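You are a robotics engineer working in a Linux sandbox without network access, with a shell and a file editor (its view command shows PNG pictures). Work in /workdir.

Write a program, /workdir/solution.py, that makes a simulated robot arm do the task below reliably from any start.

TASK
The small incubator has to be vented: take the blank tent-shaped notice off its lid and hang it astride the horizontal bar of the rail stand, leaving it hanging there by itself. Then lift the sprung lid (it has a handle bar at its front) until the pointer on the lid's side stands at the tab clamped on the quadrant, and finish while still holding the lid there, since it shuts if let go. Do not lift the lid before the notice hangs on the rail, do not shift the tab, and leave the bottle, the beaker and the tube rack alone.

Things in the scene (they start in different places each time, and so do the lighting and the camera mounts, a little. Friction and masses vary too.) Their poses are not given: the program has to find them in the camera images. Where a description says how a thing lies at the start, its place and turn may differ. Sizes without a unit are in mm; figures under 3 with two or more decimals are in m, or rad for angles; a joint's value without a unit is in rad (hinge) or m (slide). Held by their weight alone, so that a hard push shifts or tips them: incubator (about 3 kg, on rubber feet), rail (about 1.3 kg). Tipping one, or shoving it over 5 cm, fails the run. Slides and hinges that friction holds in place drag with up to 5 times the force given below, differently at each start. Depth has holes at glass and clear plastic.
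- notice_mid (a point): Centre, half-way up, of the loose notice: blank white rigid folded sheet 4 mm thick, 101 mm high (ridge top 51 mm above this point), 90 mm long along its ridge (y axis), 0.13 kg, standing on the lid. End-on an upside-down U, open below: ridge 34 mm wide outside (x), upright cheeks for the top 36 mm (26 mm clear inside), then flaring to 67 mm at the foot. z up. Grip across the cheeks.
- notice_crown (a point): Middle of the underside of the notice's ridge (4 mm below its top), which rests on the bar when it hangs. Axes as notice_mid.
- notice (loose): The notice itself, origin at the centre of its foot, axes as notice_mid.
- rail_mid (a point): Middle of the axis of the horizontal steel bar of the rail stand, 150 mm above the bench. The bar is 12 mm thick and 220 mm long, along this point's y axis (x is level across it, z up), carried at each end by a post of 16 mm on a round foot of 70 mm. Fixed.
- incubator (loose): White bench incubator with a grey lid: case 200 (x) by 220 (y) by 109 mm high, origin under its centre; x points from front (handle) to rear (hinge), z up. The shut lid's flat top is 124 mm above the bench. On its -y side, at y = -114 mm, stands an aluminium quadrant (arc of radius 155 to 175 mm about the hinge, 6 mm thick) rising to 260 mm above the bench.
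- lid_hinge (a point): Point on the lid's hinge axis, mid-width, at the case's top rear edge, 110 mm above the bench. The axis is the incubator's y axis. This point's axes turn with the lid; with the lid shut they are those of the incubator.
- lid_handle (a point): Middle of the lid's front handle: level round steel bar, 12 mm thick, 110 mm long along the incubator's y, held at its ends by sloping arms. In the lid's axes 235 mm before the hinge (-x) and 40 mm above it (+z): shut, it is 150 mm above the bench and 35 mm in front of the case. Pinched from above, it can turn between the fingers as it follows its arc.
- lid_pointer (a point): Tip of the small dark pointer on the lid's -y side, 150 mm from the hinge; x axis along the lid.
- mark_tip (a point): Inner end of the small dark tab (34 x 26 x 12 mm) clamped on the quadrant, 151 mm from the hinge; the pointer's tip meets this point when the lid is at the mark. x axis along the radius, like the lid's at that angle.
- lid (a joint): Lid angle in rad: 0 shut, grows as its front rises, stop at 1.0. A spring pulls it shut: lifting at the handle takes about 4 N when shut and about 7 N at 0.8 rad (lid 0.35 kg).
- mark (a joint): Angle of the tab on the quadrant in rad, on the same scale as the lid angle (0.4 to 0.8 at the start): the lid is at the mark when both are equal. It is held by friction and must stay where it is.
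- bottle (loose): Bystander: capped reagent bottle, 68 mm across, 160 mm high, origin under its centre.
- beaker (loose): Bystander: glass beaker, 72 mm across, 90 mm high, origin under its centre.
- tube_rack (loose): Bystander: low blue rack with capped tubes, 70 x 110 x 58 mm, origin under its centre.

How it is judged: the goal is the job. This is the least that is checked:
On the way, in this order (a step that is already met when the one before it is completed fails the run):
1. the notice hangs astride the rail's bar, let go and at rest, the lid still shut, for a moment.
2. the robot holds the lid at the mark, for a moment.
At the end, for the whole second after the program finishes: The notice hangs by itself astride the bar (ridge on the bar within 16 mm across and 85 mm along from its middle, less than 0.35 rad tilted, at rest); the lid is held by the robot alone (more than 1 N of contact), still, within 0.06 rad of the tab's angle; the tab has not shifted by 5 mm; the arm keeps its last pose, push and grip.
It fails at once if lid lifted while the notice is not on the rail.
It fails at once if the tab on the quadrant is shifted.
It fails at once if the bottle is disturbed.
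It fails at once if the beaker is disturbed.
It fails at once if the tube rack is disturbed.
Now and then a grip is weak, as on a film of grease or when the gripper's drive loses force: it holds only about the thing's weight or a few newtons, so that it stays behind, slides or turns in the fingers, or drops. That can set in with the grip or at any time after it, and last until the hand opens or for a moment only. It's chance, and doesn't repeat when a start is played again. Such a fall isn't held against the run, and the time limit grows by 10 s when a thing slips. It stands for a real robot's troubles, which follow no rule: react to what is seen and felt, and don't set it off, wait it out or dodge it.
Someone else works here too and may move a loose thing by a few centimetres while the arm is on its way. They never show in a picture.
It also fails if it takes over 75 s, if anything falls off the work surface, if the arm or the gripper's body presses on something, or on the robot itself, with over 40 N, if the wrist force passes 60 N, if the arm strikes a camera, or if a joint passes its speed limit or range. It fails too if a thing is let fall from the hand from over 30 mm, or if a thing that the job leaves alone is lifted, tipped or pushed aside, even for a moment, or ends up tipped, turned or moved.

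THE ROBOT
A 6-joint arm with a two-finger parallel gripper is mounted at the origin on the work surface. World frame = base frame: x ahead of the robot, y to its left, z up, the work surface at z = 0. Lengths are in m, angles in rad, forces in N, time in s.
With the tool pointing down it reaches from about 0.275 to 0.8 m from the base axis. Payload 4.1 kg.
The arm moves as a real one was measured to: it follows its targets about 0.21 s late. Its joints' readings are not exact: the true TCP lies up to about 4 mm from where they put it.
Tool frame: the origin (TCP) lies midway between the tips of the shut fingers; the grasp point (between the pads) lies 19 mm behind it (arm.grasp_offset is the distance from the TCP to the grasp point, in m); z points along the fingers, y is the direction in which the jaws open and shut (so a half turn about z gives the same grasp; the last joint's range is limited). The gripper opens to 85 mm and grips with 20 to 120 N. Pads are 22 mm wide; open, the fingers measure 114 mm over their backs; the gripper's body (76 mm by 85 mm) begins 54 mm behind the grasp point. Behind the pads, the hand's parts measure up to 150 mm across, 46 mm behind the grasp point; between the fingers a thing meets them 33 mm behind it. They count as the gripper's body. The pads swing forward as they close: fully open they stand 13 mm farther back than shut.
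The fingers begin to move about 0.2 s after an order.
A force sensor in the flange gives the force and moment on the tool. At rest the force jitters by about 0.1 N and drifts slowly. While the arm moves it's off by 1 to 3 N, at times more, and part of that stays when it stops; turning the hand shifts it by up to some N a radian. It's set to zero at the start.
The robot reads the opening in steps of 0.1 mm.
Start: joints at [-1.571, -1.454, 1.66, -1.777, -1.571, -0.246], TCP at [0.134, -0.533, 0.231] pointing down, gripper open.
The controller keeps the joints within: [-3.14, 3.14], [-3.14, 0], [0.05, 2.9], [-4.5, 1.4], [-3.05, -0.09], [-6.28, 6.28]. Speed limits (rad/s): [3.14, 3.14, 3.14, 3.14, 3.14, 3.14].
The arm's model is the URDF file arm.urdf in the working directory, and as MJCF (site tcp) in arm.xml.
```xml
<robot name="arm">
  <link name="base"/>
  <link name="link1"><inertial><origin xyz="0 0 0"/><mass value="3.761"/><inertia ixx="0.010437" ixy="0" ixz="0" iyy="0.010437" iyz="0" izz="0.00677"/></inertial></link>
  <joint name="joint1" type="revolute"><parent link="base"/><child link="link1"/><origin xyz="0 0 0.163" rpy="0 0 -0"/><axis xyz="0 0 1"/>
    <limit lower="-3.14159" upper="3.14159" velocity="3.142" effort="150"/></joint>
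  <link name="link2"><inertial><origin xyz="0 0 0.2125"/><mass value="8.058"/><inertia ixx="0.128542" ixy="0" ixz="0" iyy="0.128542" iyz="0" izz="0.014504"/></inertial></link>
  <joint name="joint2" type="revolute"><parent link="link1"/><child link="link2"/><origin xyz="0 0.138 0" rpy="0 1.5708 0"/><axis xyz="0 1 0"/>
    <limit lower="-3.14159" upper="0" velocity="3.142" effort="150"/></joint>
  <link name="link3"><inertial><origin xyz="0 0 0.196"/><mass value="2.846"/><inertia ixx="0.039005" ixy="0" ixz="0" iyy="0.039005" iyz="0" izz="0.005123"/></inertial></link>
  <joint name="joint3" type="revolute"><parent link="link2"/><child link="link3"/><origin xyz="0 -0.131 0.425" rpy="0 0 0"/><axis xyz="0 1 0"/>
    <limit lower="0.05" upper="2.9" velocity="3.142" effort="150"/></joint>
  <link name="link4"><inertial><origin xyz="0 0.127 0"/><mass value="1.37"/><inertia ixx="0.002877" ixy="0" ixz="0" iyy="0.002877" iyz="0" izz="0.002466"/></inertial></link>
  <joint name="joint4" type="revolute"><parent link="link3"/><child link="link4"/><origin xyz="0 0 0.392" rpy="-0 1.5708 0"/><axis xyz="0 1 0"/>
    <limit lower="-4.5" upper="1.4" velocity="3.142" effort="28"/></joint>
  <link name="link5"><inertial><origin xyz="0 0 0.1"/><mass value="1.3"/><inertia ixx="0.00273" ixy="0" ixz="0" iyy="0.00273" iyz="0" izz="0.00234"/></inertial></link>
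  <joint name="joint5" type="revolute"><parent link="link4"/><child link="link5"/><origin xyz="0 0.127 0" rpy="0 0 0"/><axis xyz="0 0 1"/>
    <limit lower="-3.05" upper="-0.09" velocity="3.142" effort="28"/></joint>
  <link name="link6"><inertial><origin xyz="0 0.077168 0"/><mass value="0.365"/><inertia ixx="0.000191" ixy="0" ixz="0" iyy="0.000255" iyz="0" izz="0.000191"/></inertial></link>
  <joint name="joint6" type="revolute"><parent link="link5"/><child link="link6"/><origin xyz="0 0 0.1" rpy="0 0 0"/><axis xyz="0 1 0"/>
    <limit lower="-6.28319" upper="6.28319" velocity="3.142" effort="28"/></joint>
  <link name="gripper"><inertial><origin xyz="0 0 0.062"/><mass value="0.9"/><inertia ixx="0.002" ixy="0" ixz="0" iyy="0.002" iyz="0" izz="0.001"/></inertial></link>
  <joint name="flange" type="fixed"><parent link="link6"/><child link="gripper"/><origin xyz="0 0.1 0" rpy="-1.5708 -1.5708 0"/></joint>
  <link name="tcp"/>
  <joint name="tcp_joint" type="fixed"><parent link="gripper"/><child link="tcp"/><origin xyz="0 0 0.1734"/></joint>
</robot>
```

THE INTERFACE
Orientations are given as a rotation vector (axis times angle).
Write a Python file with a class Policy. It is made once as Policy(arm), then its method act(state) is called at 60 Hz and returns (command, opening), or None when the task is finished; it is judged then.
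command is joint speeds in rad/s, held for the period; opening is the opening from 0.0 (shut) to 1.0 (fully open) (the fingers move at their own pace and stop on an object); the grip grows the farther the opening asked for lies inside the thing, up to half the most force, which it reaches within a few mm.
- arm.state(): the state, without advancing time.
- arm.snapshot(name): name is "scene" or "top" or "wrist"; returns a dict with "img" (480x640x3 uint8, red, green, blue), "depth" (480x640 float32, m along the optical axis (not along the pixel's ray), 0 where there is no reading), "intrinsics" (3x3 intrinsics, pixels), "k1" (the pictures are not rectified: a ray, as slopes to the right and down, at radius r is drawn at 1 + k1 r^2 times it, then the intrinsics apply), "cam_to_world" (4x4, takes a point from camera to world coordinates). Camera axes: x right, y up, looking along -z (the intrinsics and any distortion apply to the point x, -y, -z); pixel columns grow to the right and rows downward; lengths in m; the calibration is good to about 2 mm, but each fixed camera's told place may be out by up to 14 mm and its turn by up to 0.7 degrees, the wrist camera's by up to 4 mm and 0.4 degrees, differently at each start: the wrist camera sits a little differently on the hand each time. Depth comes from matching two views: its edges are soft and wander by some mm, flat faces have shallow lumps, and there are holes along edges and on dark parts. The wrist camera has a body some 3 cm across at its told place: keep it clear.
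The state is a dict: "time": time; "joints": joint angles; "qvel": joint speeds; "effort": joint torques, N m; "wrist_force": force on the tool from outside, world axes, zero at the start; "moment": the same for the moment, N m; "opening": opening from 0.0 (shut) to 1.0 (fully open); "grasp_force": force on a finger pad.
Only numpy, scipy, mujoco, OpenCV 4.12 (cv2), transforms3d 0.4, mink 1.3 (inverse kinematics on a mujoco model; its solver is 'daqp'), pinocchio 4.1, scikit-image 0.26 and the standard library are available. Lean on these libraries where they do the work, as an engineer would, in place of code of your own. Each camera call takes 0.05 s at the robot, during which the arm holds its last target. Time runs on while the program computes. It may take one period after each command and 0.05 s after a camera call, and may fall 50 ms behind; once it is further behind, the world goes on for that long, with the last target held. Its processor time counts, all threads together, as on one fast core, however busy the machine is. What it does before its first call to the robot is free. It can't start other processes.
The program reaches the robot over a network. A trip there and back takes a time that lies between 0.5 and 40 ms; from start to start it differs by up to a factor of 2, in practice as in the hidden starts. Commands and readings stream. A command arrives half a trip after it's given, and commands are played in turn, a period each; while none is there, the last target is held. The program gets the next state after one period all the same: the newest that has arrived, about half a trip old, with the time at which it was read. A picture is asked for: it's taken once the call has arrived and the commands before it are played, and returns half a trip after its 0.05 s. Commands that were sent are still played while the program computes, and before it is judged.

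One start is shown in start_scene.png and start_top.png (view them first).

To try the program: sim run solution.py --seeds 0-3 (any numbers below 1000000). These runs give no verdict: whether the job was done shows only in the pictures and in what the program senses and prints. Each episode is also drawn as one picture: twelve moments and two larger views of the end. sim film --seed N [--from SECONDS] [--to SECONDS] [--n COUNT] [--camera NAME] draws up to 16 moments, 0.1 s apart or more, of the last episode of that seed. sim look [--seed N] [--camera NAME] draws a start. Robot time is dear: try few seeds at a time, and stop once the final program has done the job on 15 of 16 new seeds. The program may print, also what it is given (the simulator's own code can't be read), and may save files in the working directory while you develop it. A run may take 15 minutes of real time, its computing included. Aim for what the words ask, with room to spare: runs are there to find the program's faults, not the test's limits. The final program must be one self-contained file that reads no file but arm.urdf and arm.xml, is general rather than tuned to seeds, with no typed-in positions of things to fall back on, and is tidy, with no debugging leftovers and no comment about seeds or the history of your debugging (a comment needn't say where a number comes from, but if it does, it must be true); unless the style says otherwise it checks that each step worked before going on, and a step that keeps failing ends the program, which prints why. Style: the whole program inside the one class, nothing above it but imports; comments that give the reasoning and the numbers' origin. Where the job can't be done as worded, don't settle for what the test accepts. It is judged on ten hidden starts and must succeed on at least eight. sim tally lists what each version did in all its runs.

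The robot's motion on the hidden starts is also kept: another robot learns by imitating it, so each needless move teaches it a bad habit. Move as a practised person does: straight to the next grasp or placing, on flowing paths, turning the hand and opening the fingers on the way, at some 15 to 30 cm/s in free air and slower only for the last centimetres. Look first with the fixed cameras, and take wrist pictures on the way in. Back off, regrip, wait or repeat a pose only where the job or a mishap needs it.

View /workdir/start_scene.png

View /workdir/start_top.png

```bash
cd /workdir; ls -la; cat arm.xml; sim --help; nproc; python -V
```

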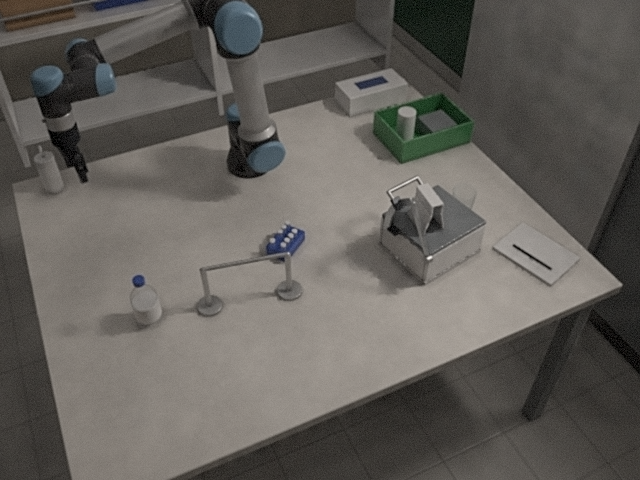

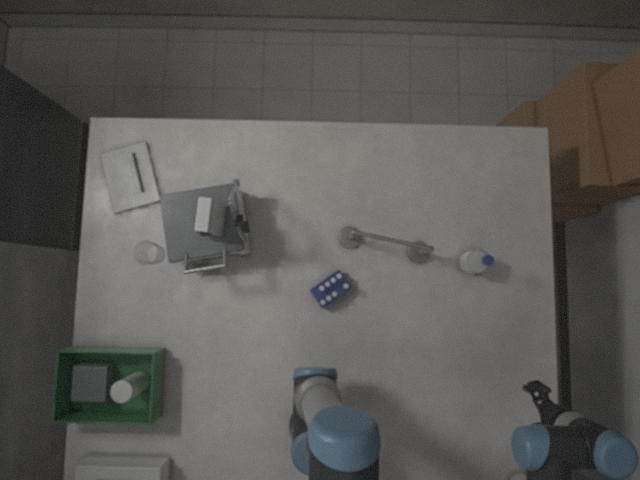

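```text
total 860
drwxr-xr-x  3 agent agent   4096 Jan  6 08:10 .
drwxr-xr-x 23 root  root    4096 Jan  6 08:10 ..
-rw-r--r--  1 agent agent   2853 Jan  1  1970 arm.urdf
-rw-r--r--  1 agent agent   1908 Jan  1  1970 arm.xml
drwxr-xr-x  2 agent agent   4096 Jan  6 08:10 pics
-rw-r--r--  1 agent agent 452720 Jan  1  1970 start_scene.png
-rw-r--r--  1 agent agent 401857 Jan  1  1970 start_top.png
<mujoco model="arm">
  <compiler angle="radian" eulerseq="XYZ"/>
  <worldbody>
    <body name="link1" pos="0 0 0.163" euler="0 0 -0">
      <joint name="joint1" axis="0 0 1" range="-3.14159 3.14159" armature="2.92"/>
      <inertial pos="0 0 0" mass="3.761" fullinertia="0.010437 0.010437 0.00677 0 0 0"/>
      <body name="link2" pos="0 0.138 0" euler="0 1.5708 0">
        <joint name="joint2" axis="0 1 0" range="-3.14159 0" armature="2.92"/>
        <inertial pos="0 0 0.2125" mass="8.058" fullinertia="0.128542 0.128542 0.014504 0 0 0"/>
        <body name="link3" pos="0 -0.131 0.425" euler="0 0 0">
          <joint name="joint3" axis="0 1 0" range="0.05 2.9" armature="2.59"/>
          <inertial pos="0 0 0.196" mass="2.846" fullinertia="0.039005 0.039005 0.005123 0 0 0"/>
          <body name="link4" pos="0 0 0.392" euler="-0 1.5708 0">
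            <joint name="joint4" axis="0 1 0" range="-4.5 1.4" armature="0.302"/>
            <inertial pos="0 0.127 0" mass="1.37" fullinertia="0.002877 0.002877 0.002466 0 0 0"/>
            <body name="link5" pos="0 0.127 0" euler="0 0 0">
              <joint name="joint5" axis="0 0 1" range="-3.05 -0.09" armature="0.297"/>
              <inertial pos="0 0 0.1" mass="1.3" fullinertia="0.00273 0.00273 0.00234 0 0 0"/>
              <body name="link6" pos="0 0 0.1" euler="0 0 0">
                <joint name="joint6" axis="0 1 0" range="-6.28319 6.28319" armature="0.292"/>
                <inertial pos="0 0.077168 0" mass="0.365" fullinertia="0.000191 0.000255 0.000191 0 0 0"/>
                <body name="gripper" pos="0 0.1 0" euler="-1.5708 -1.5708 0">
                  <inertial pos="0 0 0.062" mass="0.9" diaginertia="0.002 0.002 0.001"/>
                  <site name="tcp" pos="0 0 0.1734"/>
                </body>
              </body>
            </body>
          </body>
        </body>
      </body>
    </body>
  </worldbody>
</mujoco>usage: sim [-h] {run,look,film,tally} ...

positional arguments:
  {run,look,film,tally}

options:
  -h, --help            show this help message and exit
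4
Python 3.13.15
```

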